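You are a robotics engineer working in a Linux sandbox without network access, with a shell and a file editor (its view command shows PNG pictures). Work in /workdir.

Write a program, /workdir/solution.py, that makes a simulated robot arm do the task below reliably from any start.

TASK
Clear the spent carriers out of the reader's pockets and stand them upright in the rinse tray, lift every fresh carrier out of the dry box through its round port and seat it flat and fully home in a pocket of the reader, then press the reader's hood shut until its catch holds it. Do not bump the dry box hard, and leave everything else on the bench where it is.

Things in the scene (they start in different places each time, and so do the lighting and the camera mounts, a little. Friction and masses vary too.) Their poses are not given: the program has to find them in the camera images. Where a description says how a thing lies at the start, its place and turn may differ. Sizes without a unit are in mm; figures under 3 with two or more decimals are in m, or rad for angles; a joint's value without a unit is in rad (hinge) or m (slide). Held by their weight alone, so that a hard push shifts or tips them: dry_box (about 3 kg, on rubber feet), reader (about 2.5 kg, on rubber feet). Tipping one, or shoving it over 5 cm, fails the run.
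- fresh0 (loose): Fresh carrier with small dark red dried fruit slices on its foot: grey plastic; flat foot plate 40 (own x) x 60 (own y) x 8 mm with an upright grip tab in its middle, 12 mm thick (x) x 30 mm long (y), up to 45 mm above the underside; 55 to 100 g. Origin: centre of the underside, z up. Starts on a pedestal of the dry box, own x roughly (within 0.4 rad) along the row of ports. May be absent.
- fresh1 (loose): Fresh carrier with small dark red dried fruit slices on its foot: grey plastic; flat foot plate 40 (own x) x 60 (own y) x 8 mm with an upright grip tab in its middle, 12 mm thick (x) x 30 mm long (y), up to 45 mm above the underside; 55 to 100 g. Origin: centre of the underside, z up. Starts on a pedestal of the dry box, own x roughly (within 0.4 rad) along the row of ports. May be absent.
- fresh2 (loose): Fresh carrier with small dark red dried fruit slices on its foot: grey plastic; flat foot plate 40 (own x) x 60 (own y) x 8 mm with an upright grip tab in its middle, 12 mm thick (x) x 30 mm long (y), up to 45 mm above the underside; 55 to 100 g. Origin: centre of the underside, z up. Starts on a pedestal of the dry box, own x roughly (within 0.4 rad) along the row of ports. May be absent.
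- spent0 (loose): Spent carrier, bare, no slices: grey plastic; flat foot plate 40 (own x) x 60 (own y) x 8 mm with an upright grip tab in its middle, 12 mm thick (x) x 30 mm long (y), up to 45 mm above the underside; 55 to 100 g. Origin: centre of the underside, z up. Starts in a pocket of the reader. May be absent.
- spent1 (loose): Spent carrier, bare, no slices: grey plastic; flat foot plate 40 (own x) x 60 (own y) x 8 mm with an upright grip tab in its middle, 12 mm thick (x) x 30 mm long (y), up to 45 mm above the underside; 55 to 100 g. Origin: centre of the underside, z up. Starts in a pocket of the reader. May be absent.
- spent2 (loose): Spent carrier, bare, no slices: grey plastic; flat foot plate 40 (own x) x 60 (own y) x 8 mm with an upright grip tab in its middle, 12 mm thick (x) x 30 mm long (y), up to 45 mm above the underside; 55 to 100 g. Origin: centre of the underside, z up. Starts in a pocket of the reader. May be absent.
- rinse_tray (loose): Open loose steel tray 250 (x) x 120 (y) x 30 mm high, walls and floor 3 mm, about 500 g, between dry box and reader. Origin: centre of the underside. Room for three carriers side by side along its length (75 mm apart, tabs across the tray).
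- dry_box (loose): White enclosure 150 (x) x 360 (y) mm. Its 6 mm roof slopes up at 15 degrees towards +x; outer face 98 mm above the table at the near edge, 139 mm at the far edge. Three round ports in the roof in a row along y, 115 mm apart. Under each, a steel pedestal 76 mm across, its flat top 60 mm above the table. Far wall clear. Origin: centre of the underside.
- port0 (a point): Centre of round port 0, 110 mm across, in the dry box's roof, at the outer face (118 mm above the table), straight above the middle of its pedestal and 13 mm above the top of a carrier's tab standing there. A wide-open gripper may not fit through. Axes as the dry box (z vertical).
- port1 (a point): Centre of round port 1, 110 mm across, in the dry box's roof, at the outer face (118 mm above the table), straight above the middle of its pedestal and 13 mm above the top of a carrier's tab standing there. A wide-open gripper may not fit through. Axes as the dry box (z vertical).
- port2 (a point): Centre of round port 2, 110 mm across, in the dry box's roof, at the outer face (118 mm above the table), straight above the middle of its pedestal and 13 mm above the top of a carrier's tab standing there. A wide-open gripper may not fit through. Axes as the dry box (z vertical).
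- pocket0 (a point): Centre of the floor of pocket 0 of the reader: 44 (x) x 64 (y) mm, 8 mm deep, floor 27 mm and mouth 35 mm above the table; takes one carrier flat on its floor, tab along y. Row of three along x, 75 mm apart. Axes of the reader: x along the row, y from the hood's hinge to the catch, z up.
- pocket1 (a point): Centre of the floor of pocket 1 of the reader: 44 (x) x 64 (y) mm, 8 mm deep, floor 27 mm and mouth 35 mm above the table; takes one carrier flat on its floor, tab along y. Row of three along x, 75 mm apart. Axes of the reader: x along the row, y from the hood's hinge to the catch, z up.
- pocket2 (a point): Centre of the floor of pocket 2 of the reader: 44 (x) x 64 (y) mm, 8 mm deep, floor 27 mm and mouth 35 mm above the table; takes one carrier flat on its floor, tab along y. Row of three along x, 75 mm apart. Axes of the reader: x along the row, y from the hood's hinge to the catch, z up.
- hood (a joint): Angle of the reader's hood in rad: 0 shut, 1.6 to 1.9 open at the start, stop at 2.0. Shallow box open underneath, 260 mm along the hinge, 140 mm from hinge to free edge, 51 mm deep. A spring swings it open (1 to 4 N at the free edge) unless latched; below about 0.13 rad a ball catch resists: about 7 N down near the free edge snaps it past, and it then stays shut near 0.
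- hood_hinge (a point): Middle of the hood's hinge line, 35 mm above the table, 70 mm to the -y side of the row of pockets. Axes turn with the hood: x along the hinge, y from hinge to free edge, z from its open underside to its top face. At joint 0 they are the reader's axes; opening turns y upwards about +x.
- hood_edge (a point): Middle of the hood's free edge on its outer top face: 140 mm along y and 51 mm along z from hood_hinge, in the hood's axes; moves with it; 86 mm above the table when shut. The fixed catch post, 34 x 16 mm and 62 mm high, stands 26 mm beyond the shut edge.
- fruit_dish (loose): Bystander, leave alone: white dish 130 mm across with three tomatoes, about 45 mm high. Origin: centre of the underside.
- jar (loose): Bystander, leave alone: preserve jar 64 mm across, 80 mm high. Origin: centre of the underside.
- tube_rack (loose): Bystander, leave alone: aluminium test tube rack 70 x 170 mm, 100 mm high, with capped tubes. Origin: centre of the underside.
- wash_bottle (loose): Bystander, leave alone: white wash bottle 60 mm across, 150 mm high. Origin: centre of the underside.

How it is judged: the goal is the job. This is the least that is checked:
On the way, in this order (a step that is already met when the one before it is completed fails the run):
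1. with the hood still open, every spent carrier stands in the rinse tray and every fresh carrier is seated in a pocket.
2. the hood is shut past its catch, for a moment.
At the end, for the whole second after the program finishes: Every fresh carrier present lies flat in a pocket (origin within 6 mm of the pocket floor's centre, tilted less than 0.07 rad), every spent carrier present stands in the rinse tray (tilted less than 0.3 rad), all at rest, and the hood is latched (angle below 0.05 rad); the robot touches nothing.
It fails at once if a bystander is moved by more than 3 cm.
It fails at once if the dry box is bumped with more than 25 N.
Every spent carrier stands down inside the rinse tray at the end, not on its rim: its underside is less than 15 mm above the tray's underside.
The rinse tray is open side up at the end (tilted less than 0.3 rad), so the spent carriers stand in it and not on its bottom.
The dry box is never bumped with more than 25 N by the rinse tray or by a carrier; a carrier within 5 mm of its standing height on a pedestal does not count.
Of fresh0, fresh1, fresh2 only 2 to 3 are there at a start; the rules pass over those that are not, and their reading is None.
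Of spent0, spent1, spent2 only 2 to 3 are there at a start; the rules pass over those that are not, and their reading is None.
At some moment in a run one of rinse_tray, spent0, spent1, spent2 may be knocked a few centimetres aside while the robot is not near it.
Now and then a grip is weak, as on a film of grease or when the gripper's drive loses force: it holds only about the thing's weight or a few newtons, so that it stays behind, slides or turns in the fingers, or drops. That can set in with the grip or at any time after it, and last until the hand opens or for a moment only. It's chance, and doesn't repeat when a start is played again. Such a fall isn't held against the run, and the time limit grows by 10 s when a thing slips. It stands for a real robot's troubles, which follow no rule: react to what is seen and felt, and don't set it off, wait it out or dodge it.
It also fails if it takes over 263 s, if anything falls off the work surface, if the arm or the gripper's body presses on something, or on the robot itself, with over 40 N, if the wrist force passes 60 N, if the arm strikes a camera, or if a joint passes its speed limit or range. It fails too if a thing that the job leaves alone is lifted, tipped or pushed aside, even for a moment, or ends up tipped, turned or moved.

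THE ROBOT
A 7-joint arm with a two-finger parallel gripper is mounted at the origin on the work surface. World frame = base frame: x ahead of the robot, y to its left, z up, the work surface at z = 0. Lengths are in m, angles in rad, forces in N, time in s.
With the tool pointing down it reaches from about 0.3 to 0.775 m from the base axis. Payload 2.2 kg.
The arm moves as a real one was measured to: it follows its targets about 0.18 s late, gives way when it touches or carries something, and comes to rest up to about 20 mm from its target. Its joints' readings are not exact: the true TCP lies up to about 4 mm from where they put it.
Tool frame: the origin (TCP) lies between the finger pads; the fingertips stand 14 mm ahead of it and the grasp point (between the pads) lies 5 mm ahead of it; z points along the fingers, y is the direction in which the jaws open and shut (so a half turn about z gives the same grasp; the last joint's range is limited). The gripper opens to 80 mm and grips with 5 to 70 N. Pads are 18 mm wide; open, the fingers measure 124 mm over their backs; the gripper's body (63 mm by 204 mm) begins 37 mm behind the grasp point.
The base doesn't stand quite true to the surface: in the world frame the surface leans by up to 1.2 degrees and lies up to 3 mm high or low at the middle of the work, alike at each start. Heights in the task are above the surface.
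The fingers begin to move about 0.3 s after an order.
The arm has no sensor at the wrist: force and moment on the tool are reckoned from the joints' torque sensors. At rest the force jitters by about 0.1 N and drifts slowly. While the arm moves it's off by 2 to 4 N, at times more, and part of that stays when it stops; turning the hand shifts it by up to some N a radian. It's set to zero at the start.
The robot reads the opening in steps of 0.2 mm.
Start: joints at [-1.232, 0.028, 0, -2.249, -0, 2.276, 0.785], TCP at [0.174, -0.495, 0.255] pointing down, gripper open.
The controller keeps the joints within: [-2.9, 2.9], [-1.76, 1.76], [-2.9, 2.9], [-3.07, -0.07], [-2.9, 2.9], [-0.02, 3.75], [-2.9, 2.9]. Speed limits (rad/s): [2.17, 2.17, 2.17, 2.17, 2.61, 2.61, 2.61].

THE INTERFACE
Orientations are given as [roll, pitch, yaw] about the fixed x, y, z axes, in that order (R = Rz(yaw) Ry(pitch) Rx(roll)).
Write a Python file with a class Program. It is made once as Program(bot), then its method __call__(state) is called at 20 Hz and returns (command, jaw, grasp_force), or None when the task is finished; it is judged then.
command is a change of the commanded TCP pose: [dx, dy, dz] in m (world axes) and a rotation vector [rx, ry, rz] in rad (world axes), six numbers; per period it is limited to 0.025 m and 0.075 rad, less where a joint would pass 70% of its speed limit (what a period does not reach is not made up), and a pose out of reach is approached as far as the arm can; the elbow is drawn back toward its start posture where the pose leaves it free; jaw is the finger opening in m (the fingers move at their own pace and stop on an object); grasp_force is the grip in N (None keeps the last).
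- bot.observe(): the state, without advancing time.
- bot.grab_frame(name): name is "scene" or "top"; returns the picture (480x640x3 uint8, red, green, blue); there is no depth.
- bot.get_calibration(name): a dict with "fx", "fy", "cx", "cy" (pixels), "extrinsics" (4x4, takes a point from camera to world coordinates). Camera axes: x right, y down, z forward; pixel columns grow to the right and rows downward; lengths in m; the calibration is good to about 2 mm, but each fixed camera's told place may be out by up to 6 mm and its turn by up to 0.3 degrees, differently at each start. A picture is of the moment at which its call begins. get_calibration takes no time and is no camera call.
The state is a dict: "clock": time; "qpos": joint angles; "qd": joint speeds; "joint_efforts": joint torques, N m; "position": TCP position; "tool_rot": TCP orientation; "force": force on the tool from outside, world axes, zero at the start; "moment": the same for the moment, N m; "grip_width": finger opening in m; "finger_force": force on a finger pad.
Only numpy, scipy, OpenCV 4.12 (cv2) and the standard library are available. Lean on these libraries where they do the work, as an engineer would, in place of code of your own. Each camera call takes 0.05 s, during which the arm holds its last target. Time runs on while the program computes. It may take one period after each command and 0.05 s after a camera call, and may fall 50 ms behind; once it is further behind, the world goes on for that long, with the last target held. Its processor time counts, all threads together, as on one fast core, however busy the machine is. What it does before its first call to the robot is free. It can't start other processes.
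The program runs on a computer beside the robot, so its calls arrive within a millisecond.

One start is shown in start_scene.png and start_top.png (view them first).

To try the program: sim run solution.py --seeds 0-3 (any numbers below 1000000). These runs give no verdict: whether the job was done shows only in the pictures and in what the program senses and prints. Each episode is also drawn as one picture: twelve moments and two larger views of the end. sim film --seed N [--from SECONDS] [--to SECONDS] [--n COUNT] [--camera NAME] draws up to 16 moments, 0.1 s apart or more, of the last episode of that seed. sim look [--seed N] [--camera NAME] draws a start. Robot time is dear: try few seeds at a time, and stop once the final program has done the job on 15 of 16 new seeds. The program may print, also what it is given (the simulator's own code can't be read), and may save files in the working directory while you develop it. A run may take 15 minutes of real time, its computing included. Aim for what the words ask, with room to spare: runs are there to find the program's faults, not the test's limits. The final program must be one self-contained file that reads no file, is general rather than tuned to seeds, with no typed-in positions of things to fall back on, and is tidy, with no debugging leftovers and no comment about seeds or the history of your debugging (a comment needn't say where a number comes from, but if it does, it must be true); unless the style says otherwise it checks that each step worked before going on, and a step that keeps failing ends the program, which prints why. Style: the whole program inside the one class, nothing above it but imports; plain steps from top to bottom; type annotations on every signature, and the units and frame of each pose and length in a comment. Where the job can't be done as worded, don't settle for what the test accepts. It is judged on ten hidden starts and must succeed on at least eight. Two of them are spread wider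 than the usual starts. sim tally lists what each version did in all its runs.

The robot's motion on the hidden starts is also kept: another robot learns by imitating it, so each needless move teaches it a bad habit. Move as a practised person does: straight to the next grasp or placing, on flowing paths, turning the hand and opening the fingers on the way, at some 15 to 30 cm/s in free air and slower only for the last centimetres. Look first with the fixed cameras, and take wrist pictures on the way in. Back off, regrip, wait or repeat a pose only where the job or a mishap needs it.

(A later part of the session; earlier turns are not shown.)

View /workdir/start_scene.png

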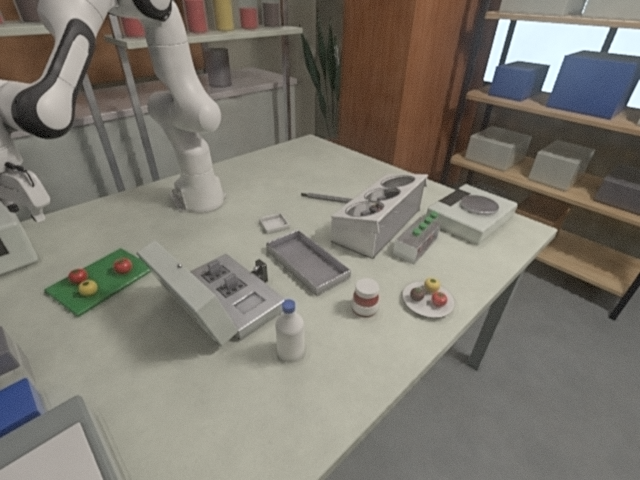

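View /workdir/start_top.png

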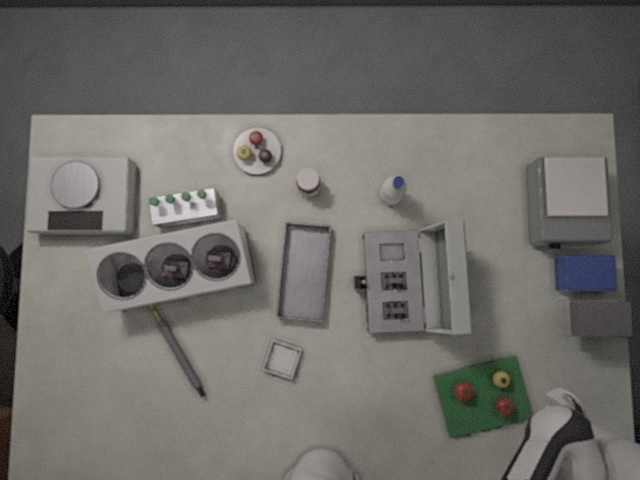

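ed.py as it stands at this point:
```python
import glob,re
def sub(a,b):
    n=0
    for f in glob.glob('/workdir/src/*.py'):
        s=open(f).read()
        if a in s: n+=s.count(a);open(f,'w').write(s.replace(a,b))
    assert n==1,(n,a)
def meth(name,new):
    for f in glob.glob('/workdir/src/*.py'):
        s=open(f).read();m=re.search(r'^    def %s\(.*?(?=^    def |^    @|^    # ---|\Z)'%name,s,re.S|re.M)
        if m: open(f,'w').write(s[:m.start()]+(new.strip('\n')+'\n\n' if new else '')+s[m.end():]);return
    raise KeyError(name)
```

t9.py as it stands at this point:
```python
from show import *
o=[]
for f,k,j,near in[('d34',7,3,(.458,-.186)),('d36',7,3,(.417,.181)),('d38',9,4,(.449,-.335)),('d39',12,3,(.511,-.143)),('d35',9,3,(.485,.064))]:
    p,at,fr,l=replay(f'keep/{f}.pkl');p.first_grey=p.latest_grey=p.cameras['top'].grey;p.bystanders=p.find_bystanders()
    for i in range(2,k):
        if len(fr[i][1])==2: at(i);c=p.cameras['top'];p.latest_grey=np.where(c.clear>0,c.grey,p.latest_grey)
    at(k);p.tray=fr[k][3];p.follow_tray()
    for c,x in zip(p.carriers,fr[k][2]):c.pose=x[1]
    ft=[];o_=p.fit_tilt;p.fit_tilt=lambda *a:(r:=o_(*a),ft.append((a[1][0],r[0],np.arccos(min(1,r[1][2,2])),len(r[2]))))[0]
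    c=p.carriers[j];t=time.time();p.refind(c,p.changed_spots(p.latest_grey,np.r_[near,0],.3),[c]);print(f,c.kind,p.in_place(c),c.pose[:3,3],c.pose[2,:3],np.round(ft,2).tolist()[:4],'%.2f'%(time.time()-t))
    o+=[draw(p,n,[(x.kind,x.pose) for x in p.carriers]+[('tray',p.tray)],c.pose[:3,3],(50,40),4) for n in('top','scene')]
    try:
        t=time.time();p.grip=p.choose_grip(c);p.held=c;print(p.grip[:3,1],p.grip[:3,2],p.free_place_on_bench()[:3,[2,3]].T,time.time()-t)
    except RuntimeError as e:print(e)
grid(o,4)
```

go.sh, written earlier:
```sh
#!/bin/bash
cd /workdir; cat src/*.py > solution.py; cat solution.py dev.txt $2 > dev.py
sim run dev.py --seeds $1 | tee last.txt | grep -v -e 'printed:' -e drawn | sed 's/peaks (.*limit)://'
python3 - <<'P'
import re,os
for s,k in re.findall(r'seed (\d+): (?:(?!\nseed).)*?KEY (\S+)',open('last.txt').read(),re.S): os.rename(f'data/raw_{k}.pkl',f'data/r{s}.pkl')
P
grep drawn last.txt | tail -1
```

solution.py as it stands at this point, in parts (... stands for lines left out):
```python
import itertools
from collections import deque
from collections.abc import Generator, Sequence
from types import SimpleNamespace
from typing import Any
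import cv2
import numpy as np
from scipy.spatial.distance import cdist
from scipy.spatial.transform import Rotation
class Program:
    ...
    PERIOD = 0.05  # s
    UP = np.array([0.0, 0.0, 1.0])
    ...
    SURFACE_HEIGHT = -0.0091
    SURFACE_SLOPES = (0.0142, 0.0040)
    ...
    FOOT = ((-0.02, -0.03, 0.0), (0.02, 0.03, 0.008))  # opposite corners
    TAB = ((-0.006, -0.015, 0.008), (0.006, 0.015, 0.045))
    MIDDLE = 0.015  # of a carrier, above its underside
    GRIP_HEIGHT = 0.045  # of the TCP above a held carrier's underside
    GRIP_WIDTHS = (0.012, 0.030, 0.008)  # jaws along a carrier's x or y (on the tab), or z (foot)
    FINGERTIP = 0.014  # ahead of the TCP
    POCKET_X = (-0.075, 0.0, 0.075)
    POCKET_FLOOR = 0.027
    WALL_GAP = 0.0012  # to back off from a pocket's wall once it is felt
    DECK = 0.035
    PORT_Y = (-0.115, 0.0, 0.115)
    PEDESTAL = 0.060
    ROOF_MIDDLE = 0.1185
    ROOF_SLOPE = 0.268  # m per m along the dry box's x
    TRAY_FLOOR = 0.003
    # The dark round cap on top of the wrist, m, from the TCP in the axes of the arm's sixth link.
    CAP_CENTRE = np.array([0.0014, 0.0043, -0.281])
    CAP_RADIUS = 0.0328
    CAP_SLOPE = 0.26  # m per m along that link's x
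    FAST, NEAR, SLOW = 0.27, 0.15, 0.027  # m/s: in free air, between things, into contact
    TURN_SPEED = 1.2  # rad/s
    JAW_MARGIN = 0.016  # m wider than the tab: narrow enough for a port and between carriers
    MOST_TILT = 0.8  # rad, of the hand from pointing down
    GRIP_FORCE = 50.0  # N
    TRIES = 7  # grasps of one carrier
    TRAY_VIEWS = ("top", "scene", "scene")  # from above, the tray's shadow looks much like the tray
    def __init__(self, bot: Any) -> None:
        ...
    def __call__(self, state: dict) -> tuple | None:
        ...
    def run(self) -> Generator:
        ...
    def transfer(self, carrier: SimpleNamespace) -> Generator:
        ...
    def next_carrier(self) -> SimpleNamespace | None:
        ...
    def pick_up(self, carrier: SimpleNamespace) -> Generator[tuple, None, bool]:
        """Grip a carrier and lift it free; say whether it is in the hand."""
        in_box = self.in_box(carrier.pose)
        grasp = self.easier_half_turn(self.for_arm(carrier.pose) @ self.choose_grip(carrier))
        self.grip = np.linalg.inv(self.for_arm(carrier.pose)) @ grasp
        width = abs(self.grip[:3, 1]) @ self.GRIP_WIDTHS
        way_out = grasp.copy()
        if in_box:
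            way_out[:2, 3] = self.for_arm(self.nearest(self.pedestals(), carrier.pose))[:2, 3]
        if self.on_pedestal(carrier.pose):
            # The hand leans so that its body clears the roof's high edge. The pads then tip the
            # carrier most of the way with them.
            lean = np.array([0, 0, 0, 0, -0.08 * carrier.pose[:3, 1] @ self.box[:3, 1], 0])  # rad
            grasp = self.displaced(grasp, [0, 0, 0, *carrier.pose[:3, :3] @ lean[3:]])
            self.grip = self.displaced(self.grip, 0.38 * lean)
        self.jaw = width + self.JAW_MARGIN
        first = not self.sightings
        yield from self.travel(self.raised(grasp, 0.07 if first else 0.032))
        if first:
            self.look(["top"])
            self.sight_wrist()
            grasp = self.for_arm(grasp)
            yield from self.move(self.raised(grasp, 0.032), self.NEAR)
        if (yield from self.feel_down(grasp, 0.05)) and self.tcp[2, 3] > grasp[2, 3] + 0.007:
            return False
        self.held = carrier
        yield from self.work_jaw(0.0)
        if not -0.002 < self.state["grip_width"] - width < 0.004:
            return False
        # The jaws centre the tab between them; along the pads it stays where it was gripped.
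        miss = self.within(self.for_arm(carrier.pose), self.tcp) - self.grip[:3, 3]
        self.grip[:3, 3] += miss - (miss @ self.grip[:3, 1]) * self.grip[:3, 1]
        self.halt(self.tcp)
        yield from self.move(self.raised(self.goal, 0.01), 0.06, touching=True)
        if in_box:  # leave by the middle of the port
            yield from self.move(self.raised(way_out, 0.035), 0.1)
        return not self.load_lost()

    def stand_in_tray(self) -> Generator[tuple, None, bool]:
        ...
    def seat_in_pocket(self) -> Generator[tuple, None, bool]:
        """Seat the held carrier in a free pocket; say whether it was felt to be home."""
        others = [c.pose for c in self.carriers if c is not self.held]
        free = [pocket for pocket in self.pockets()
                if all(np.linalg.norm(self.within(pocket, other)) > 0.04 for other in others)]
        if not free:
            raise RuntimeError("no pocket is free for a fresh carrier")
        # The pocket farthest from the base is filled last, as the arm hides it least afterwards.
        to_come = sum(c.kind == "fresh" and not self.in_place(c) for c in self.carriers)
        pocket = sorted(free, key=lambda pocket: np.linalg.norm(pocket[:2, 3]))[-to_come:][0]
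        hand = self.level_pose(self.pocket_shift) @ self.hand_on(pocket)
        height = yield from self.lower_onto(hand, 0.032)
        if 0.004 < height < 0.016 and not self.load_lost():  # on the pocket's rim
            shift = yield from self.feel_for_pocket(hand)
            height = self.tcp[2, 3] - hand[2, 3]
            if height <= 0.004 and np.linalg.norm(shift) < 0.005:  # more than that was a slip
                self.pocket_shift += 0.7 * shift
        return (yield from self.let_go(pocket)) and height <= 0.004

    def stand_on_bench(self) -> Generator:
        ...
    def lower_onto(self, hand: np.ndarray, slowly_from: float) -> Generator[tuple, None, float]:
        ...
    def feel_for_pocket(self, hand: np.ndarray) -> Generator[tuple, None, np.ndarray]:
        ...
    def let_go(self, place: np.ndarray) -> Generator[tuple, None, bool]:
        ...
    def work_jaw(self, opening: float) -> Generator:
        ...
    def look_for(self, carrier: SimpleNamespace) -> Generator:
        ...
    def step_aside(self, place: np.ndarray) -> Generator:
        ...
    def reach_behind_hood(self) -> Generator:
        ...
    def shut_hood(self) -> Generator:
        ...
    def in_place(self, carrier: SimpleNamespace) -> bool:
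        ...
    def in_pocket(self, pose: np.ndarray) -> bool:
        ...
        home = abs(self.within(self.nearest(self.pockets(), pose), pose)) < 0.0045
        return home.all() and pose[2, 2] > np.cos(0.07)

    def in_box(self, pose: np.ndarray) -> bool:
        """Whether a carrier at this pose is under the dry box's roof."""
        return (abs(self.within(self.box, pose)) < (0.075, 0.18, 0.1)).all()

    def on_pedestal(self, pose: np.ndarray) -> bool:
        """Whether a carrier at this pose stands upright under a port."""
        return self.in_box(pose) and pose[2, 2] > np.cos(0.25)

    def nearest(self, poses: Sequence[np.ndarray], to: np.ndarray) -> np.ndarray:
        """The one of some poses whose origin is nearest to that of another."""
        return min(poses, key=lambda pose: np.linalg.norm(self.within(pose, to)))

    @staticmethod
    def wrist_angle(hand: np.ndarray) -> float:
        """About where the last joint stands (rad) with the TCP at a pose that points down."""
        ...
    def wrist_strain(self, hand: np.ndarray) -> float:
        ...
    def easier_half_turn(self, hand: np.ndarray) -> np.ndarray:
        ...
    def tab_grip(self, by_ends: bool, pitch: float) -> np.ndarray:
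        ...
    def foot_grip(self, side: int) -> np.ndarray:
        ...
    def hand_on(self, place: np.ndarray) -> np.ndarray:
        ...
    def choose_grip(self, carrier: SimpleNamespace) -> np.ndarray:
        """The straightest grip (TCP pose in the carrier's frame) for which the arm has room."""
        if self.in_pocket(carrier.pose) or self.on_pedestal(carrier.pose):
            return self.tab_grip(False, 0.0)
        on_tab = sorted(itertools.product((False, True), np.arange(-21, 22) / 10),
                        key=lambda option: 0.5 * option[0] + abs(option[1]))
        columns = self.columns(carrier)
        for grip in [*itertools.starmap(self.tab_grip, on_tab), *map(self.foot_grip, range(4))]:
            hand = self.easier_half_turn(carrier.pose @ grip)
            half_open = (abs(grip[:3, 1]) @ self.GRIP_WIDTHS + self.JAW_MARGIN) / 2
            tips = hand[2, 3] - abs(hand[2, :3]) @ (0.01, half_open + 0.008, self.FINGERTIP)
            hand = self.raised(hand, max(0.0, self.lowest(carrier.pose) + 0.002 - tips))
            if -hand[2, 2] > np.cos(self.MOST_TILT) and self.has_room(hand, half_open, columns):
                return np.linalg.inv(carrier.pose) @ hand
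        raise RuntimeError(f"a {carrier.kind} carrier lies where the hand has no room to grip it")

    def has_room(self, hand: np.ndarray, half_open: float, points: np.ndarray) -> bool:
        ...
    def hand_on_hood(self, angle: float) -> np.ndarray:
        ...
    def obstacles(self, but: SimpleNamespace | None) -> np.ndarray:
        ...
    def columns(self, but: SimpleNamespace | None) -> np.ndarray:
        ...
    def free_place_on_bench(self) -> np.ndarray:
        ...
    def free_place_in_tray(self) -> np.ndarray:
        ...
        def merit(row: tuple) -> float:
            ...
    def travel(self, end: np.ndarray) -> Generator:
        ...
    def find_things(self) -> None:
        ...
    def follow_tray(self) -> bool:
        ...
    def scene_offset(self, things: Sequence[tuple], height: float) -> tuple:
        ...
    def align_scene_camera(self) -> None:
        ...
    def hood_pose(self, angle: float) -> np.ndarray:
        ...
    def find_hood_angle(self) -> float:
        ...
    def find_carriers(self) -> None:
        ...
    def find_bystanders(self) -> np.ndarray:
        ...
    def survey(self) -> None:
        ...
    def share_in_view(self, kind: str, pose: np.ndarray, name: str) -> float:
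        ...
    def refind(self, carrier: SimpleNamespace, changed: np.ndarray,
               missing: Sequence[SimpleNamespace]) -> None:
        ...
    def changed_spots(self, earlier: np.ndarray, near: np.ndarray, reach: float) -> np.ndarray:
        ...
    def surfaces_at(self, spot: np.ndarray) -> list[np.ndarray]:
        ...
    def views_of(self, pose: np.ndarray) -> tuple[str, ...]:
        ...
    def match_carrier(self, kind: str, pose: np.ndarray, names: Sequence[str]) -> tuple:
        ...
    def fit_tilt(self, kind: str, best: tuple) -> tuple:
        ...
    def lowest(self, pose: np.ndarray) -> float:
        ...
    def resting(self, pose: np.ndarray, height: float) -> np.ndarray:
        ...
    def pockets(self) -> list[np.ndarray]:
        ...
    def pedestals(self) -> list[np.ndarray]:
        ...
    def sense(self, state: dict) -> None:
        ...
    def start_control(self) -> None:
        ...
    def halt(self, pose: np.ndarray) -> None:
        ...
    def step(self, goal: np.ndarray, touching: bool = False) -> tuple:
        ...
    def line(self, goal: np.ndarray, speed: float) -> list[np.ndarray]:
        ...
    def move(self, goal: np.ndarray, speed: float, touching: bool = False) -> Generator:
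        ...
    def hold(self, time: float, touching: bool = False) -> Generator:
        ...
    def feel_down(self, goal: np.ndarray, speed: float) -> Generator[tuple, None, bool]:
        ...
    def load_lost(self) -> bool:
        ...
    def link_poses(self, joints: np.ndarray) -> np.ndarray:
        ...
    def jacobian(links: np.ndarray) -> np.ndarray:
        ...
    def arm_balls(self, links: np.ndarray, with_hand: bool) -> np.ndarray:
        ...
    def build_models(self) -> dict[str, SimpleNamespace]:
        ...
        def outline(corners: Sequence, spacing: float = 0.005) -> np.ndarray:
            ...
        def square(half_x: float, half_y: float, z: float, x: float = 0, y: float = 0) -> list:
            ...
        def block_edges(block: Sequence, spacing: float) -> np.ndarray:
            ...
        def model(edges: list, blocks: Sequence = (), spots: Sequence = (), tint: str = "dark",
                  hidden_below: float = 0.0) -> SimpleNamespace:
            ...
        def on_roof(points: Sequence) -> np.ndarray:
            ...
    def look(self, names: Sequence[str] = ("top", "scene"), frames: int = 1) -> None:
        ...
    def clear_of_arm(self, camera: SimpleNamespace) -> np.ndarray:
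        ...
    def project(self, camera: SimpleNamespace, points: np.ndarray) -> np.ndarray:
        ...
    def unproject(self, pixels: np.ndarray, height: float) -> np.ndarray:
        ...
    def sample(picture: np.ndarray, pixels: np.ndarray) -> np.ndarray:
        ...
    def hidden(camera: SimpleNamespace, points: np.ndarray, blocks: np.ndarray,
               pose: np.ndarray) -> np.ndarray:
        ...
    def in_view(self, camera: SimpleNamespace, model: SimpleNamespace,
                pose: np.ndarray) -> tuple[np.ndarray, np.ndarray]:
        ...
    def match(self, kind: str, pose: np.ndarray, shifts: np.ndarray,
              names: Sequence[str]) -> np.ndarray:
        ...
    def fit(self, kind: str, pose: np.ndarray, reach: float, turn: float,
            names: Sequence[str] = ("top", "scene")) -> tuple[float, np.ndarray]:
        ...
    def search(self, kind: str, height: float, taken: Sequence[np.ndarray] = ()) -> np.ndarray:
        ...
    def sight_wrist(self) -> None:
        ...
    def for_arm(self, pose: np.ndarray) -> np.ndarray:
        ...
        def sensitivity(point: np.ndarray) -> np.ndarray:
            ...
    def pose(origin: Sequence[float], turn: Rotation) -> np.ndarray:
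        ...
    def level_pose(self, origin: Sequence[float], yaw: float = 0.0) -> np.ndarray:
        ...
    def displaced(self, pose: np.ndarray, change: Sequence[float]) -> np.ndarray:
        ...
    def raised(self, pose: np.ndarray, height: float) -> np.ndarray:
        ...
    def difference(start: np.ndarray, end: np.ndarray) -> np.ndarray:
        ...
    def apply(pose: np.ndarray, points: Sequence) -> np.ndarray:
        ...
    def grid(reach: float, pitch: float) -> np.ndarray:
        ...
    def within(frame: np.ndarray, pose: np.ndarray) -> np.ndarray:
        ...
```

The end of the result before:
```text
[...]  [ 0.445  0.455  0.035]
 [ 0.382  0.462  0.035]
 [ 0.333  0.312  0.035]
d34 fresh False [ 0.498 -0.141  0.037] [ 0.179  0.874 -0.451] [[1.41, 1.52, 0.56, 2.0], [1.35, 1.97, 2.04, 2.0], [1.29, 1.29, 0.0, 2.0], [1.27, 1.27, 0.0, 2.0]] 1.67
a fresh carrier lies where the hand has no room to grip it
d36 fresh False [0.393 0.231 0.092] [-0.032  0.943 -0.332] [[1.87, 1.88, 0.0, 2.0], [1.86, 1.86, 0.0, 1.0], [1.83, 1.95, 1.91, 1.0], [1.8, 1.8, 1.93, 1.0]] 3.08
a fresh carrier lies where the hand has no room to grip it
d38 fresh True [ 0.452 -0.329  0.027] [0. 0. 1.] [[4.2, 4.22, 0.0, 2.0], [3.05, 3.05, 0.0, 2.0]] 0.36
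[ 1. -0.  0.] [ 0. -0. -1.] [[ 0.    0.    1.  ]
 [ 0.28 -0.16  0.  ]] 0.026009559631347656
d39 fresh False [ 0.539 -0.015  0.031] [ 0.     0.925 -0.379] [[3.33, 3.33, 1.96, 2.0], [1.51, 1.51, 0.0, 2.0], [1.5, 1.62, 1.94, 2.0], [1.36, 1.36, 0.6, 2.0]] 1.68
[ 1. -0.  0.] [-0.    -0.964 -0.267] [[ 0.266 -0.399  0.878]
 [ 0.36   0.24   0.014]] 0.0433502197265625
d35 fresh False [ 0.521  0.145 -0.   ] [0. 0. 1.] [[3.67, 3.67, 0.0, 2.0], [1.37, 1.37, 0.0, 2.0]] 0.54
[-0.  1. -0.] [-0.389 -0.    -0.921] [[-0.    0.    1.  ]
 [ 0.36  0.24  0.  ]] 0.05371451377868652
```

```bash
cd /workdir && python3 - <<'P'
from ed import *
meth('foot_grip','''
    def foot_grip(self, lying: np.ndarray) -> np.ndarray:
        """TCP pose in the frame of a carrier lying at a pose, straight down on its foot's top edge."""
        edges = [(0.02, 0, 0.004), (-0.02, 0, 0.004), (0, 0.03, 0.004), (0, -0.03, 0.004)]  # m
        top = max(self.apply(lying, edges), key=lambda point: point[2])
        yaw = np.arctan2(lying[1, 2], lying[0, 2]) + np.pi / 2
        return np.linalg.inv(lying) @ self.pose(top, Rotation.from_euler("xz", [np.pi, yaw]))

    def width_in(self, grip: np.ndarray) -> float:
        """A carrier's width (m) between the jaws, for a TCP pose in its frame."""
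        return self.GRIP_WIDTHS[np.argmax(abs(grip[:3, 1]))]
''')
sub("width = abs(self.grip[:3, 1]) @ self.GRIP_WIDTHS","width = self.width_in(self.grip)")
sub("(abs(grip[:3, 1]) @ self.GRIP_WIDTHS + self","(self.width_in(grip) + self")
sub('''        columns = self.columns(carrier)
        for grip in [*itertools.starmap(self.tab_grip, on_tab), *map(self.foot_grip, range(4))]:''','''        grips = [self.tab_grip(*option) for option in on_tab]
        if abs(carrier.pose[2, 2]) < 0.55:
            grips.append(self.foot_grip(carrier.pose))
        columns = self.columns(carrier)
        for grip in grips:''')
P
python3 t9.py; ./go.sh 40-45 drop.txt
```

```text
d34 fresh False [ 0.498 -0.141  0.037] [ 0.179  0.874 -0.451] [[1.41, 1.52, 0.56, 2.0], [1.35, 1.97, 2.04, 2.0], [1.29, 1.29, 0.0, 2.0], [1.27, 1.27, 0.0, 2.0]] 1.67
[-0.091 -0.442 -0.893] [-0.179 -0.874  0.451] [[-0.798 -0.399 -0.451]
 [ 0.4    0.2    0.034]] 0.03885006904602051
d36 fresh False [0.393 0.231 0.092] [-0.032  0.943 -0.332] [[1.87, 1.88, 0.0, 2.0], [1.86, 1.86, 0.0, 1.0], [1.83, 1.95, 1.91, 1.0], [1.8, 1.8, 1.93, 1.0]] 3.33
[-0.011  0.331  0.943] [ 0.032 -0.943  0.332] [[ 0.468 -0.819 -0.332]
 [ 0.32  -0.56   0.032]] 0.042581796646118164
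d38 fresh True [ 0.452 -0.329  0.027] [0. 0. 1.] [[4.2, 4.22, 0.0, 2.0], [3.05, 3.05, 0.0, 2.0]] 0.37
[ 1. -0.  0.] [ 0. -0. -1.] [[ 0.    0.    1.  ]
 [ 0.28 -0.16  0.  ]] 0.028079509735107422
d39 fresh False [ 0.539 -0.015  0.031] [ 0.     0.925 -0.379] [[3.33, 3.33, 1.96, 2.0], [1.51, 1.51, 0.0, 2.0], [1.5, 1.62, 1.94, 2.0], [1.36, 1.36, 0.6, 2.0]] 1.72
[ 1. -0.  0.] [-0.    -0.964 -0.267] [[ 0.266 -0.399  0.878]
 [ 0.36   0.24   0.014]] 0.042258262634277344
d35 fresh False [ 0.521  0.145 -0.   ] [0. 0. 1.] [[3.67, 3.67, 0.0, 2.0], [1.37, 1.37, 0.0, 2.0]] 0.55
[-0.  1. -0.] [-0.389 -0.    -0.921] [[-0.    0.    1.  ]
 [ 0.36  0.24  0.  ]] 0.05790829658508301
seed 40: ran (56.6 s, 2.4 s of it while the program computed)
   {'wrist_N': 28.79, 'joint_speed': 0.37}
    19.4 REFIND 6 spent inf->3.01 [590.8  20.4   3. ] up [0. 0. 1.] [ 32.9 -26.    0. ] [[3.18, 0.0, 3.0]]
    27.4 DROP at 28.7 fresh
    29.0 WEAK 0.0 0.012938999999999999 [0.441 0.002 0.173]
    29.5 MISHAP fresh [ 0.44  -0.119  0.147] 0.0029509999999999996
    29.5 firm 0.0 0.0029509999999999996 [ 0.44  -0.119  0.147]
    30.0 aside
    31.7 REFIND 9 fresh 4.22->4.51 [464.7 -85.3  -0. ] up [0. 0. 1.] [  25.9 -298.9  -60. ] [[4.33, 0.0, 0.0], [2.29, 0.0, 35.0]]
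    31.7 GRIP fresh [464.7 -85.3  -0. ] [0. 0. 1.] jaw [ 1. -0.  0.] pitch 0.00
    38.1 down fresh [0.3 0.3 0.3] 11.6 [-0.  -0.1 46.1]
    48.1 down fresh [ 0.1  0.8 -0.6] 11.8 [-0.1 -0.3 46.7]
    KEY 0.440290 [('spent', 1, [-69.9, -3.7, 3.0]), ('spent', 1, [35.9, -21.7, 3.0]), ('spent', 1, [-12.3, -2.0, 4.5]), ('fresh', 2, [-0.1, 0.4, 0.0]), ('fresh', 1, [0.5, 0.8, 0.0])]
seed 41: ran (67.87 s, 3.87 s of it while the program computed)
   {'wrist_N': 18.6, 'joint_speed': 0.67}
    28.5 DROP at 29.0 fresh
    29.4 WEAK 0.0 0.012938999999999999 [0.433 0.114 0.2  ]
    29.8 MISHAP fresh [ 0.437 -0.006  0.196] 0.0029509999999999996
    29.8 firm 0.0 0.0029509999999999996 [ 0.437 -0.006  0.196]
    30.3 aside
    32.0 REFIND 9 fresh 5.45->2.65 [404.6 111.7  60. ] up [0. 0. 1.] [-16.3 -31.6  -0. ] [[2.12, 0.0, 60.0], [2.11, 0.0, 60.0], [1.86, 1.96, 91.0], [1.71, 0.6, 129.0], [1.59, 0.0, 112.0], [1.59, 0.0, 113.0]]
    35.7 MISHAP fresh [0.411 0.107 0.132] 0.027920999999999998
    35.7 aside
    38.4 REFIND 10 fresh 2.65->2.65 [404.6 112.3  60. ] up [0. 0. 1.] [-0.   0.6  0. ] [[2.12, 0.0, 60.0], [1.56, 0.0, 111.0]]
    41.3 MISHAP fresh [0.412 0.11  0.132] 0.027920999999999998
    41.3 aside
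    43.9 REFIND 11 fresh 2.65->2.59 [404.6 112.   60. ] up [0. 0. 1.] [-0.  -0.3  0. ] [[2.07, 0.0, 60.0], [1.53, 0.0, 111.0]]
    46.8 MISHAP fresh [0.412 0.109 0.132] 0.027920999999999998
    46.8 aside
    49.5 REFIND 12 fresh 2.59->2.66 [405.5 112.   60. ] up [0. 0. 1.] [ 0.9 -0.   0. ] [[2.13, 0.0, 60.0], [1.55, 0.0, 111.0]]
    52.4 MISHAP fresh [0.413 0.109 0.132] 0.027920999999999998
    52.4 aside
    55.1 REFIND 13 fresh 2.66->2.54 [404.5 112.   60. ] up [0. 0. 1.] [-1. -0.  0.] [[2.04, 0.0, 60.0], [1.51, 0.0, 111.0]]
    58.0 MISHAP fresh [0.412 0.109 0.132] 0.027920999999999998
    58.0 aside
    60.6 REFIND 14 fresh 2.54->2.55 [404.8 112.   60. ] up [0. 0. 1.] [ 0.3 -0.   0. ] [[2.04, 0.0, 60.0], [1.51, 0.0, 111.0]]
    63.5 MISHAP fresh [0.412 0.109 0.132] 0.027920999999999998
    63.5 aside
    66.2 REFIND 15 fresh 2.55->2.60 [404.5 112.   60. ] up [0. 0. 1.] [-0.3 -0.   0. ] [[2.08, 0.0, 60.0], [1.53, 0.0, 111.0]]
    Stopped: a fresh carrier is not in place after 7 tries
    KEY 0.423275 [('spent', 1, [-80.2, -0.3, 3.0]), ('spent', 1, [-9.1, -2.2, 3.0]), ('spent', 1, [62.8, -3.4, 3.0]), ('fresh', 0, [-180.3, 621.7, 33.0]), ('fresh', 8, [-143.8, 356.8, 33.0])]
seed 42: ran (40.17 s, 9.32 s of it while the program computed)
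   {'wrist_N': 6.0, 'joint_speed': 0.57}
    13.0 WEAK 17.0 0.011803999999999999 [ 0.457 -0.329  0.073]
    13.3 firm 50.0 0.011576999999999999 [ 0.458 -0.33   0.077]
    20.3 DROP at 22.1 fresh
    22.4 WEAK 0.0 0.012938999999999999 [ 0.364 -0.125  0.153]
    22.9 MISHAP fresh [ 0.343 -0.246  0.136] 0.0029509999999999996
    22.9 firm 0.0 0.0029509999999999996 [ 0.343 -0.246  0.136]
    23.4 aside
    25.0 REFIND 7 fresh 4.07->1.15 [449.3 -44.6  36. ] up [-0.044  0.902 -0.429] [   2.7 -272.   -24. ] [[1.55, 0.0, 0.0], [1.59, 2.01, 36.0], [1.51, 1.9, 57.0], [1.53, 1.98, 25.0], [1.45, 1.96, 66.0], [1.48, 1.93, 31.0]]
    25.0 GRIP fresh [449.3 -44.6  36. ] [-0.044  0.902 -0.429] jaw [ 0.021 -0.428 -0.903] pitch -3.14
    31.1 WEAK 0.0 0.003405 [ 0.435 -0.035  0.062]
    31.3 MISHAP fresh [ 0.435 -0.036  0.061] 0.000454
    31.3 firm 0.0 0.000454 [ 0.435 -0.036  0.061]
    31.8 aside
    33.8 TRAY MOVED [ 38.  -35.3  28. ]
    33.8 REFIND 10 fresh 1.15->1.15 [462.  -62.8  25.4] up [-0.904  0.148 -0.402] [ 12.7 -18.3 -10.6] [[1.63, 1.94, 31.0], [1.63, 1.94, 34.0], [1.67, 1.96, 34.0], [1.69, 1.98, 25.0], [1.68, 1.96, 31.0], [1.69, 1.77, 27.0]]
    Stopped: a fresh carrier lies where the hand has no room to grip it
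    KEY 0.435111 [('spent', 1, [28.3, -1.8, 3.0]), ('spent', 1, [-38.9, -1.2, 3.0]), ('fresh', 0, [128.9, 643.8, 33.0]), ('fresh', 3, [67.8, 256.0, -1.6]), ('fresh', 0, [139.1, 763.5, 33.0])]
seed 43: ran (65.98 s, 3.78 s of it while the program computed)
   {'wrist_N': 25.34, 'joint_speed': 0.41}
    6.4 WEAK 8.8 0.012031 [ 0.456 -0.323  0.089]
    6.5 firm 50.0 0.011576999999999999 [ 0.46  -0.317  0.099]
    8.6 down spent [ 0.6 -0.7  5.8] 11.6 [-0.  -0.6 46. ]
    19.4 DROP at 20.6 fresh
    20.9 WEAK 0.0 0.012938999999999999 [ 0.507 -0.034  0.166]
    21.4 MISHAP fresh [ 0.483 -0.147  0.147] 0.0029509999999999996
    21.4 firm 0.0 0.0029509999999999996 [ 0.483 -0.147  0.147]
    21.9 aside
    23.7 REFIND 7 fresh 5.86->4.72 [508.6 -71.    4.8] up [0.068 0.016 0.998] [ -27.3 -228.5  -55.2] [[3.1, 0.07, 5.0], [1.88, 0.0, 0.0]]
    23.7 GRIP fresh [508.6 -71.    4.8] [0.068 0.016 0.998] jaw [ 1. -0.  0.] pitch -0.00
    30.1 down fresh [-0.2 -0.7  3.8] 12.0 [ 0.   0.2 46.7]
    34.5 REFIND 10 spent 3.35->2.57 [ 661.5 -144.1    3. ] up [0. 0. 1.] [ 49.1 -15.9   0. ] [[2.59, 0.0, 3.0], [2.45, 0.0, 0.0], [1.83, 0.83, 16.0], [1.78, 0.79, 18.0], [1.67, 1.96, 34.0], [1.69, 1.93, 31.0]]
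    34.5 REFIND 10 fresh inf->5.35 [ 451.6 -317.3   30. ] up [ 0.113 -0.028  0.993] [ 0.3 -0.3  3. ] [[3.91, 0.12, 30.0], [3.0, 0.0, 35.0]]
    41.1 down fresh [-0.6 -0.  -0.6] 11.8 [-0.  -1.  46.6]
    41.7 GRIP fresh [ 451.6 -317.3   30. ] [ 0.113 -0.028  0.993] jaw [ 1. -0.  0.] pitch -0.00
    46.3 down fresh [-0.5 -0.4  0.1] 11.8 [ 0.   0.7 45.9]
    57.4 down fresh [ 0.1  0.7 -1. ] 11.6 [-0.1  0.3 47.4]
    KEY 0.458554 [('spent', 1, [-32.5, -3.2, 3.0]), ('spent', 1, [94.2, 9.4, 3.0]), ('fresh', 1, [0.5, -0.2, 0.0]), ('fresh', 3, [1.1, 0.7, 0.0]), ('fresh', 1, [0.6, 0.5, 0.0])]
seed 44: ran (59.06 s, 2.51 s of it while the program computed)
   {'wrist_N': 11.35, 'joint_speed': 0.6}
    20.7 DROP at 20.9 fresh
    21.3 WEAK 0.0 0.012938999999999999 [0.492 0.383 0.177]
    21.8 MISHAP fresh [0.491 0.308 0.194] 0.0029509999999999996
    21.8 firm 0.0 0.0029509999999999996 [0.491 0.308 0.194]
    22.3 aside
    24.4 REFIND 7 fresh 5.86->4.50 [454.7 384.3  60. ] up [0. 0. 1.] [-39.4  -5.   -0. ] [[3.6, 0.0, 60.0], [2.62, 0.0, 102.0]]
    28.1 MISHAP fresh [0.454 0.385 0.119] 0.027920999999999998
    28.1 aside
    30.6 REFIND 8 fresh 4.50->4.49 [455.  384.6  60. ] up [0. 0. 1.] [0.3 0.3 0. ] [[3.59, 0.0, 60.0], [2.62, 0.0, 104.0]]
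    33.5 MISHAP fresh [0.455 0.386 0.119] 0.028148
    33.5 aside
    36.0 REFIND 9 fresh 4.49->4.50 [455.  384.6  60. ] up [0. 0. 1.] [-0.  0.  0.] [[3.6, 0.0, 60.0], [2.6, 0.0, 104.0]]
    38.8 MISHAP fresh [0.455 0.386 0.119] 0.028148
    38.8 aside
    41.3 REFIND 10 fresh 4.50->4.48 [454.7 385.2  60. ] up [0. 0. 1.] [-0.3  0.6  0. ] [[3.58, 0.0, 60.0], [2.62, 0.0, 104.0]]
    44.2 MISHAP fresh [0.454 0.386 0.119] 0.028148
    44.2 aside
    46.7 REFIND 11 fresh 4.48->4.46 [454.7 384.8  60. ] up [0. 0. 1.] [ 0.  -0.4  0. ] [[3.57, 0.0, 60.0], [2.61, 0.0, 104.0]]
    49.6 MISHAP fresh [0.454 0.386 0.119] 0.028148
    49.6 aside
    52.1 REFIND 12 fresh 4.46->4.52 [455.  384.8  60. ] up [0. 0. 1.] [0.3 0.  0. ] [[3.62, 0.0, 60.0], [2.61, 0.0, 104.0]]
    54.9 MISHAP fresh [0.455 0.386 0.119] 0.028148
    54.9 aside
    57.4 REFIND 13 fresh 4.52->4.44 [454.7 384.8  60. ] up [0. 0. 1.] [-0.3  0.   0. ] [[3.55, 0.0, 60.0], [2.59, 0.0, 104.0]]
    Stopped: a fresh carrier is not in place after 7 tries
    KEY 0.453163 [('spent', 1, [-27.4, -0.8, 3.0]), ('spent', 1, [44.6, 1.2, 3.0]), ('fresh', 8, [-98.0, 565.6, 33.0]), ('fresh', 0, [-101.7, 685.7, 33.0])]
seed 45: ran (58.17 s, 2.22 s of it while the program computed)
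   {'wrist_N': 26.02, 'joint_speed': 0.37}
    19.9 DROP at 20.3 fresh
    20.7 WEAK 0.0 0.012938999999999999 [0.505 0.352 0.194]
    21.1 MISHAP fresh [0.511 0.237 0.195] 0.0029509999999999996
    21.1 firm 0.0 0.0029509999999999996 [0.511 0.237 0.195]
    21.6 aside
    23.7 REFIND 7 fresh 5.84->5.01 [511.7 353.6  60. ] up [0. 0. 1.] [  1.4 -15.3  -0. ] [[4.01, 0.0, 60.0], [3.13, 0.0, 114.0]]
    33.3 down fresh [ 0.7  0.8 -0.8] 11.8 [-0.1 -0.3 47.3]
    44.2 down fresh [0.1 0.5 5.8] 11.6 [-0.1 -0.2 47.6]
    49.5 CORNER [-1.5  0.6  0. ] 11.6
    49.5 release [-2.8  1.5 -1. ]
    49.7 TRAY MOVED [-11.6 -38.7  20. ]
    KEY 0.434081 [('spent', 1, [-34.8, -3.5, 3.0]), ('spent', 1, [37.4, -4.5, 3.0]), ('fresh', 2, [1.4, -0.8, 0.0]), ('fresh', 1, [2.0, -0.0, 0.0])]
6 run
seed 45 drawn, picture: /workdir/pics/film_130_45.png
```

```bash
cd /workdir && python3 - <<'P'
import pickle,glob,numpy as np
n=0
for f in sorted(glob.glob('data/r[0-9]*.pkl')+glob.glob('keep/[abc]*.pkl')):
    try:l=pickle.load(open(f,'rb'))[0]
    except Exception as e: continue
    w=np.array([x['grip_width'] for x in l]);F=np.array([x['finger_force'] for x in l]);z=np.array([x['position'][2] for x in l]);n+=1
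    m=(w>.011)&(w<.0124)&(F>1)&(F<20)
    k=0
    while k<len(m):
        if m[k]:
            j=k
            while j<len(m) and m[j]:j+=1
            if j-k>1 or F[k-1]>40: print(f,'t%.1f dur %.2f F%.1f z%.3f->%.3f'%(l[k]['clock'],(j-k)*.05,np.median(F[k:j]),z[k],z[j-1]),'LOST' if w[j:j+10].min()<.007 else '', 'was firm' if F[k-1]>40 else '')
            k=j
        k+=1
print(n)
P
```

```text
data/r0.pkl t5.7 dur 0.45 F8.7 z0.066->0.080 LOST 
data/r0.pkl t19.0 dur 0.10 F11.1 z0.106->0.107  was firm
data/r17.pkl t26.9 dur 0.70 F3.3 z0.101->0.115 LOST 
data/r17.pkl t50.1 dur 5.40 F19.8 z0.103->0.070  
data/r20.pkl t5.9 dur 0.40 F4.1 z0.068->0.078 LOST 
data/r27.pkl t5.9 dur 0.40 F2.3 z0.068->0.079 LOST 
data/r3.pkl t40.3 dur 4.75 F14.5 z0.104->0.070  
data/r31.pkl t22.5 dur 3.10 F7.7 z0.194->0.072  
data/r33.pkl t19.8 dur 0.45 F12.9 z0.069->0.083 LOST was firm
data/r36.pkl t14.0 dur 3.65 F12.4 z0.069->0.042  
data/r39.pkl t5.7 dur 0.45 F11.9 z0.068->0.080 LOST was firm
data/r4.pkl t21.2 dur 0.10 F5.4 z0.052->0.051  
data/r42.pkl t13.0 dur 0.25 F14.6 z0.069->0.071  was firm
data/r43.pkl t6.4 dur 0.10 F8.1 z0.085->0.090  
data/r6.pkl t16.8 dur 0.35 F5.9 z0.068->0.069  was firm
data/r9.pkl t5.7 dur 0.60 F6.4 z0.067->0.068  was firm
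keep/a0.pkl t5.7 dur 0.45 F8.7 z0.066->0.080 LOST 
keep/a0.pkl t19.0 dur 0.10 F11.1 z0.106->0.107  was firm
keep/a17.pkl t26.9 dur 0.70 F3.3 z0.101->0.115 LOST 
keep/a17.pkl t50.1 dur 5.40 F19.8 z0.103->0.070  
keep/a20.pkl t5.9 dur 0.40 F4.1 z0.068->0.078 LOST 
keep/a25.pkl t13.3 dur 0.70 F13.1 z0.070->0.085 LOST 
keep/a3.pkl t40.3 dur 4.75 F14.5 z0.104->0.070  
keep/a4.pkl t21.2 dur 0.10 F5.4 z0.052->0.051  
keep/a6.pkl t16.8 dur 0.35 F5.9 z0.068->0.069  was firm
keep/a9.pkl t5.7 dur 0.60 F6.4 z0.067->0.068  was firm
keep/b21.pkl t13.4 dur 0.10 F6.7 z0.107->0.113  was firm
keep/b21.pkl t29.3 dur 4.90 F16.2 z0.108->0.075  was firm
keep/b25.pkl t13.0 dur 0.50 F13.4 z0.070->0.089 LOST 
keep/b27.pkl t7.7 dur 1.30 F12.6 z0.083->0.044  
keep/b29.pkl t48.6 dur 0.10 F9.7 z0.194->0.194  was firm
keep/b30.pkl t31.8 dur 0.35 F8.1 z0.108->0.116 LOST 
keep/b31.pkl t22.5 dur 3.10 F7.7 z0.194->0.072  
keep/c26.pkl t19.9 dur 0.45 F6.6 z0.105->0.116 LOST was firm
87
```

```bash
cd /workdir && python3 - <<'P'
from ed import *
meth('on_pedestal','''
    def on_pedestal(self, pose: np.ndarray) -> bool:
        """Whether a carrier at this pose stands upright near the middle of a pedestal."""
        offset = self.within(self.nearest(self.pedestals(), pose), pose)
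        return np.linalg.norm(offset) < 0.028 and pose[2, 2] > np.cos(0.25)
''')
sub("if 0.004 < height < 0.016","if self.HOME < height < 0.016")
sub("if height <= 0.004 and","if height <= self.HOME and")
sub("and height <= 0.004","and height <= self.HOME")
sub("    DECK = 0.035\n","    HOME = 0.003  # the most that a seated carrier is felt to be above the pocket's floor\n    DECK = 0.035\n")
P
cat > tip.txt <<'E'

Dev=Program
class Program(Dev):
    n=0
    def stand_in_tray(s):
        s.n+=1
        if s.n>1: return (yield from super().stand_in_tray())
        yield from s.stand_on_bench()
        yield from s.move(s.level_pose(.07*s.goal[:3,1]*np.random.default_rng().choice([-1,1])-.002*s.UP)@s.goal,.2)
        return False
E
./go.sh 46-48 tip.txt;  sed 's/uniform(0,2.2)/uniform(1.05,1.1)/' drop.txt > d2.txt; ./go.sh 39 d2.txt
```

```text
seed 46: ran (60.3 s, 2.35 s of it while the program computed)
   {'wrist_N': 26.66, 'joint_speed': 0.42}
    9.9 MISHAP spent [ 0.333 -0.129  0.047] 0.027467
    9.9 aside
    11.8 REFIND 5 spent inf->4.87 [ 378.6 -142.8   -0. ] up [0. 0. 1.] [ 58.6 -22.8  -0. ] [[3.16, 0.0, 0.0], [0.97, 0.0, 0.0]]
    11.8 GRIP spent [ 378.6 -142.8   -0. ] [0. 0. 1.] jaw [ 1. -0.  0.] pitch 0.00
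    32.2 down fresh [ 0.2  0.6 -0.6] 11.8 [-0.  -0.2 46.5]
    41.5 down fresh [ 0.3  0.7 -0.9] 11.8 [-0.  -0.7 46.6]
    51.6 down fresh [-0.6  0.7 -1.1] 11.8 [-0.1 -0.2 47.3]
    KEY 0.446358 [('spent', 1, [44.5, -0.9, 3.0]), ('spent', 2, [-29.7, -1.2, 3.7]), ('fresh', 1, [0.4, -1.2, 0.0]), ('fresh', 1, [0.2, -0.4, 0.0]), ('fresh', 1, [0.5, -0.5, 0.0])]
seed 47: ran (75.08 s, 2.88 s of it while the program computed)
   {'wrist_N': 26.62, 'joint_speed': 0.4}
    7.4 down spent [-1.3 -0.3 32.3] 11.6 [-0.   0.6 45.7]
    8.4 MISHAP spent [ 0.288 -0.175  0.08 ] 0.027467
    8.4 aside
    10.1 REFIND 5 spent inf->4.61 [ 278. -166.   -0.] up [0. 0. 1.] [-2. -6. -0.] [[3.49, 0.0, 0.0]]
    10.1 GRIP spent [ 278. -166.   -0.] [0. 0. 1.] jaw [ 1. -0.  0.] pitch 0.00
    28.3 MISHAP spent [ 0.526 -0.35   0.093] 0.004994
    43.3 down fresh [ 0.2  0.6 -0.8] 11.8 [-0.1 -2.3 47.1]
    54.1 down fresh [ 0.9  0.1 -0.9] 11.6 [-0.1 -0.5 47.2]
    54.3 TRAY MOVED [38.6  1.  -8. ]
    54.3 REFIND 17 spent 4.46->4.62 [525.3  62.4   3. ] up [0. 0. 1.] [-9.7  0.9  0. ] [[3.19, 0.0, 3.0]]
    66.4 down fresh [ 0.7  0.3 -1.2] 11.6 [-0.1  0.2 47.5]
    KEY 0.458241 [('spent', 2, [-76.2, -2.7, 3.0]), ('spent', 1, [8.0, -0.9, 4.0]), ('spent', 2, [83.6, -1.6, 5.1]), ('fresh', 1, [2.1, -1.0, 0.0]), ('fresh', 1, [1.3, -0.6, 0.0]), ('fresh', 1, [0.9, -0.4, 0.0])]
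seed 48: ran (66.51 s, 2.31 s of it while the program computed)
   {'wrist_N': 26.78, 'joint_speed': 0.7}
    9.5 MISHAP spent [ 0.287 -0.169  0.046] 0.027467
    9.5 aside
    11.4 REFIND 5 spent inf->4.58 [ 332.6 -191.6   -0. ] up [0. 0. 1.] [ 52.6 -31.6  -0. ] [[3.78, 0.0, 0.0], [1.93, 0.0, 0.0]]
    11.4 GRIP spent [ 332.6 -191.6   -0. ] [0. 0. 1.] jaw [ 1. -0.  0.] pitch 0.00
    31.4 WEAK 15.8 0.011803999999999999 [ 0.522 -0.05   0.118]
    31.5 firm 50.1 0.011576999999999999 [ 0.522 -0.031  0.116]
    41.6 down fresh [0.1 0.2 5.7] 11.8 [-0.  -1.5 46.5]
    47.0 CORNER [ 1.  -1.7  0. ] 11.8
    47.0 release [ 0.2 -0.9 -0.7]
    58.1 down fresh [ 0.5  0.6 -0.8] 11.6 [-0.1 -0.7 47.3]
    KEY 0.443558 [('spent', 2, [-74.7, 2.1, 3.0]), ('spent', 1, [-10.1, -0.2, 4.4]), ('spent', 1, [56.4, -1.7, 3.0]), ('fresh', 1, [1.2, -0.9, 0.0]), ('fresh', 1, [1.5, -0.8, 0.0])]
3 run
seed 48 drawn, picture: /workdir/pics/film_133_48.png
seed 39: ran (84.4 s, 3.6 s of it while the program computed)
   {'wrist_N': 25.69, 'joint_speed': 0.7}
    12.4 WEAK 12.3 0.012031 [ 0.484 -0.372  0.072]
    12.9 MISHAP spent [ 0.486 -0.372  0.09 ] 0.005901999999999999
    12.9 firm 0.0 0.005901999999999999 [ 0.486 -0.372  0.09 ]
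    13.4 aside
    15.3 REFIND 6 spent 4.39->4.30 [ 484.5 -369.4   27. ] up [0. 0. 1.] [-0.6  0.   0. ] [[3.32, 0.0, 27.0], [2.27, 0.0, 35.0]]
    33.0 DROP at 34.0 fresh
    34.4 WEAK 0.0 0.012938999999999999 [ 0.529 -0.029  0.176]
    34.9 MISHAP fresh [ 0.511 -0.143  0.158] 0.0029509999999999996
    34.9 firm 0.0 0.0029509999999999996 [ 0.511 -0.143  0.158]
    35.4 aside
    37.2 REFIND 12 fresh 6.17->3.06 [539.3 -16.1  31. ] up [ 0.     0.925 -0.379] [  -6.8 -163.5  -29. ] [[3.18, 1.96, 31.0], [1.62, 1.93, 24.0], [1.43, 0.0, 0.0], [1.37, 1.83, 92.0], [1.28, 0.0, 110.0], [1.34, 2.01, 86.0]]
    37.2 GRIP fresh [539.3 -16.1  31. ] [ 0.     0.925 -0.379] jaw [ 1. -0.  0.] pitch -1.30
    48.5 down fresh [2.  0.4 1.5] 11.8 [-0.   5.8 36.6]
    49.1 MISHAP fresh [0.372 0.23  0.05 ] 0.027467
    49.1 aside
    52.3 REFIND 16 fresh inf->6.03 [364.  234.6  -0. ] up [0. 0. 1.] [  4.   -5.4 -14.4] [[4.82, 0.0, 0.0]]
    52.3 GRIP fresh [364.  234.6  -0. ] [0. 0. 1.] jaw [ 1. -0.  0.] pitch 0.00
    59.8 down fresh [ 0.  -0.4  7.6] 11.6 [-0.   1.  46.3]
    65.5 CORNER [-1.  -3.3  0. ] 11.6
    65.5 release [-1.4 -2.5  0. ]
    75.8 down fresh [-0.4  1.  -0.6] 11.6 [-0.1 -0.1 47. ]
    KEY 0.440501 [('spent', 1, [-67.8, -3.0, 3.0]), ('spent', 2, [8.1, -3.4, 3.0]), ('spent', 1, [82.7, -1.9, 3.0]), ('fresh', 3, [1.0, -1.4, 0.0]), ('fresh', 1, [0.4, -2.1, 0.0])]
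1 run
seed 39 drawn, picture: /workdir/pics/film_134_39.png
```

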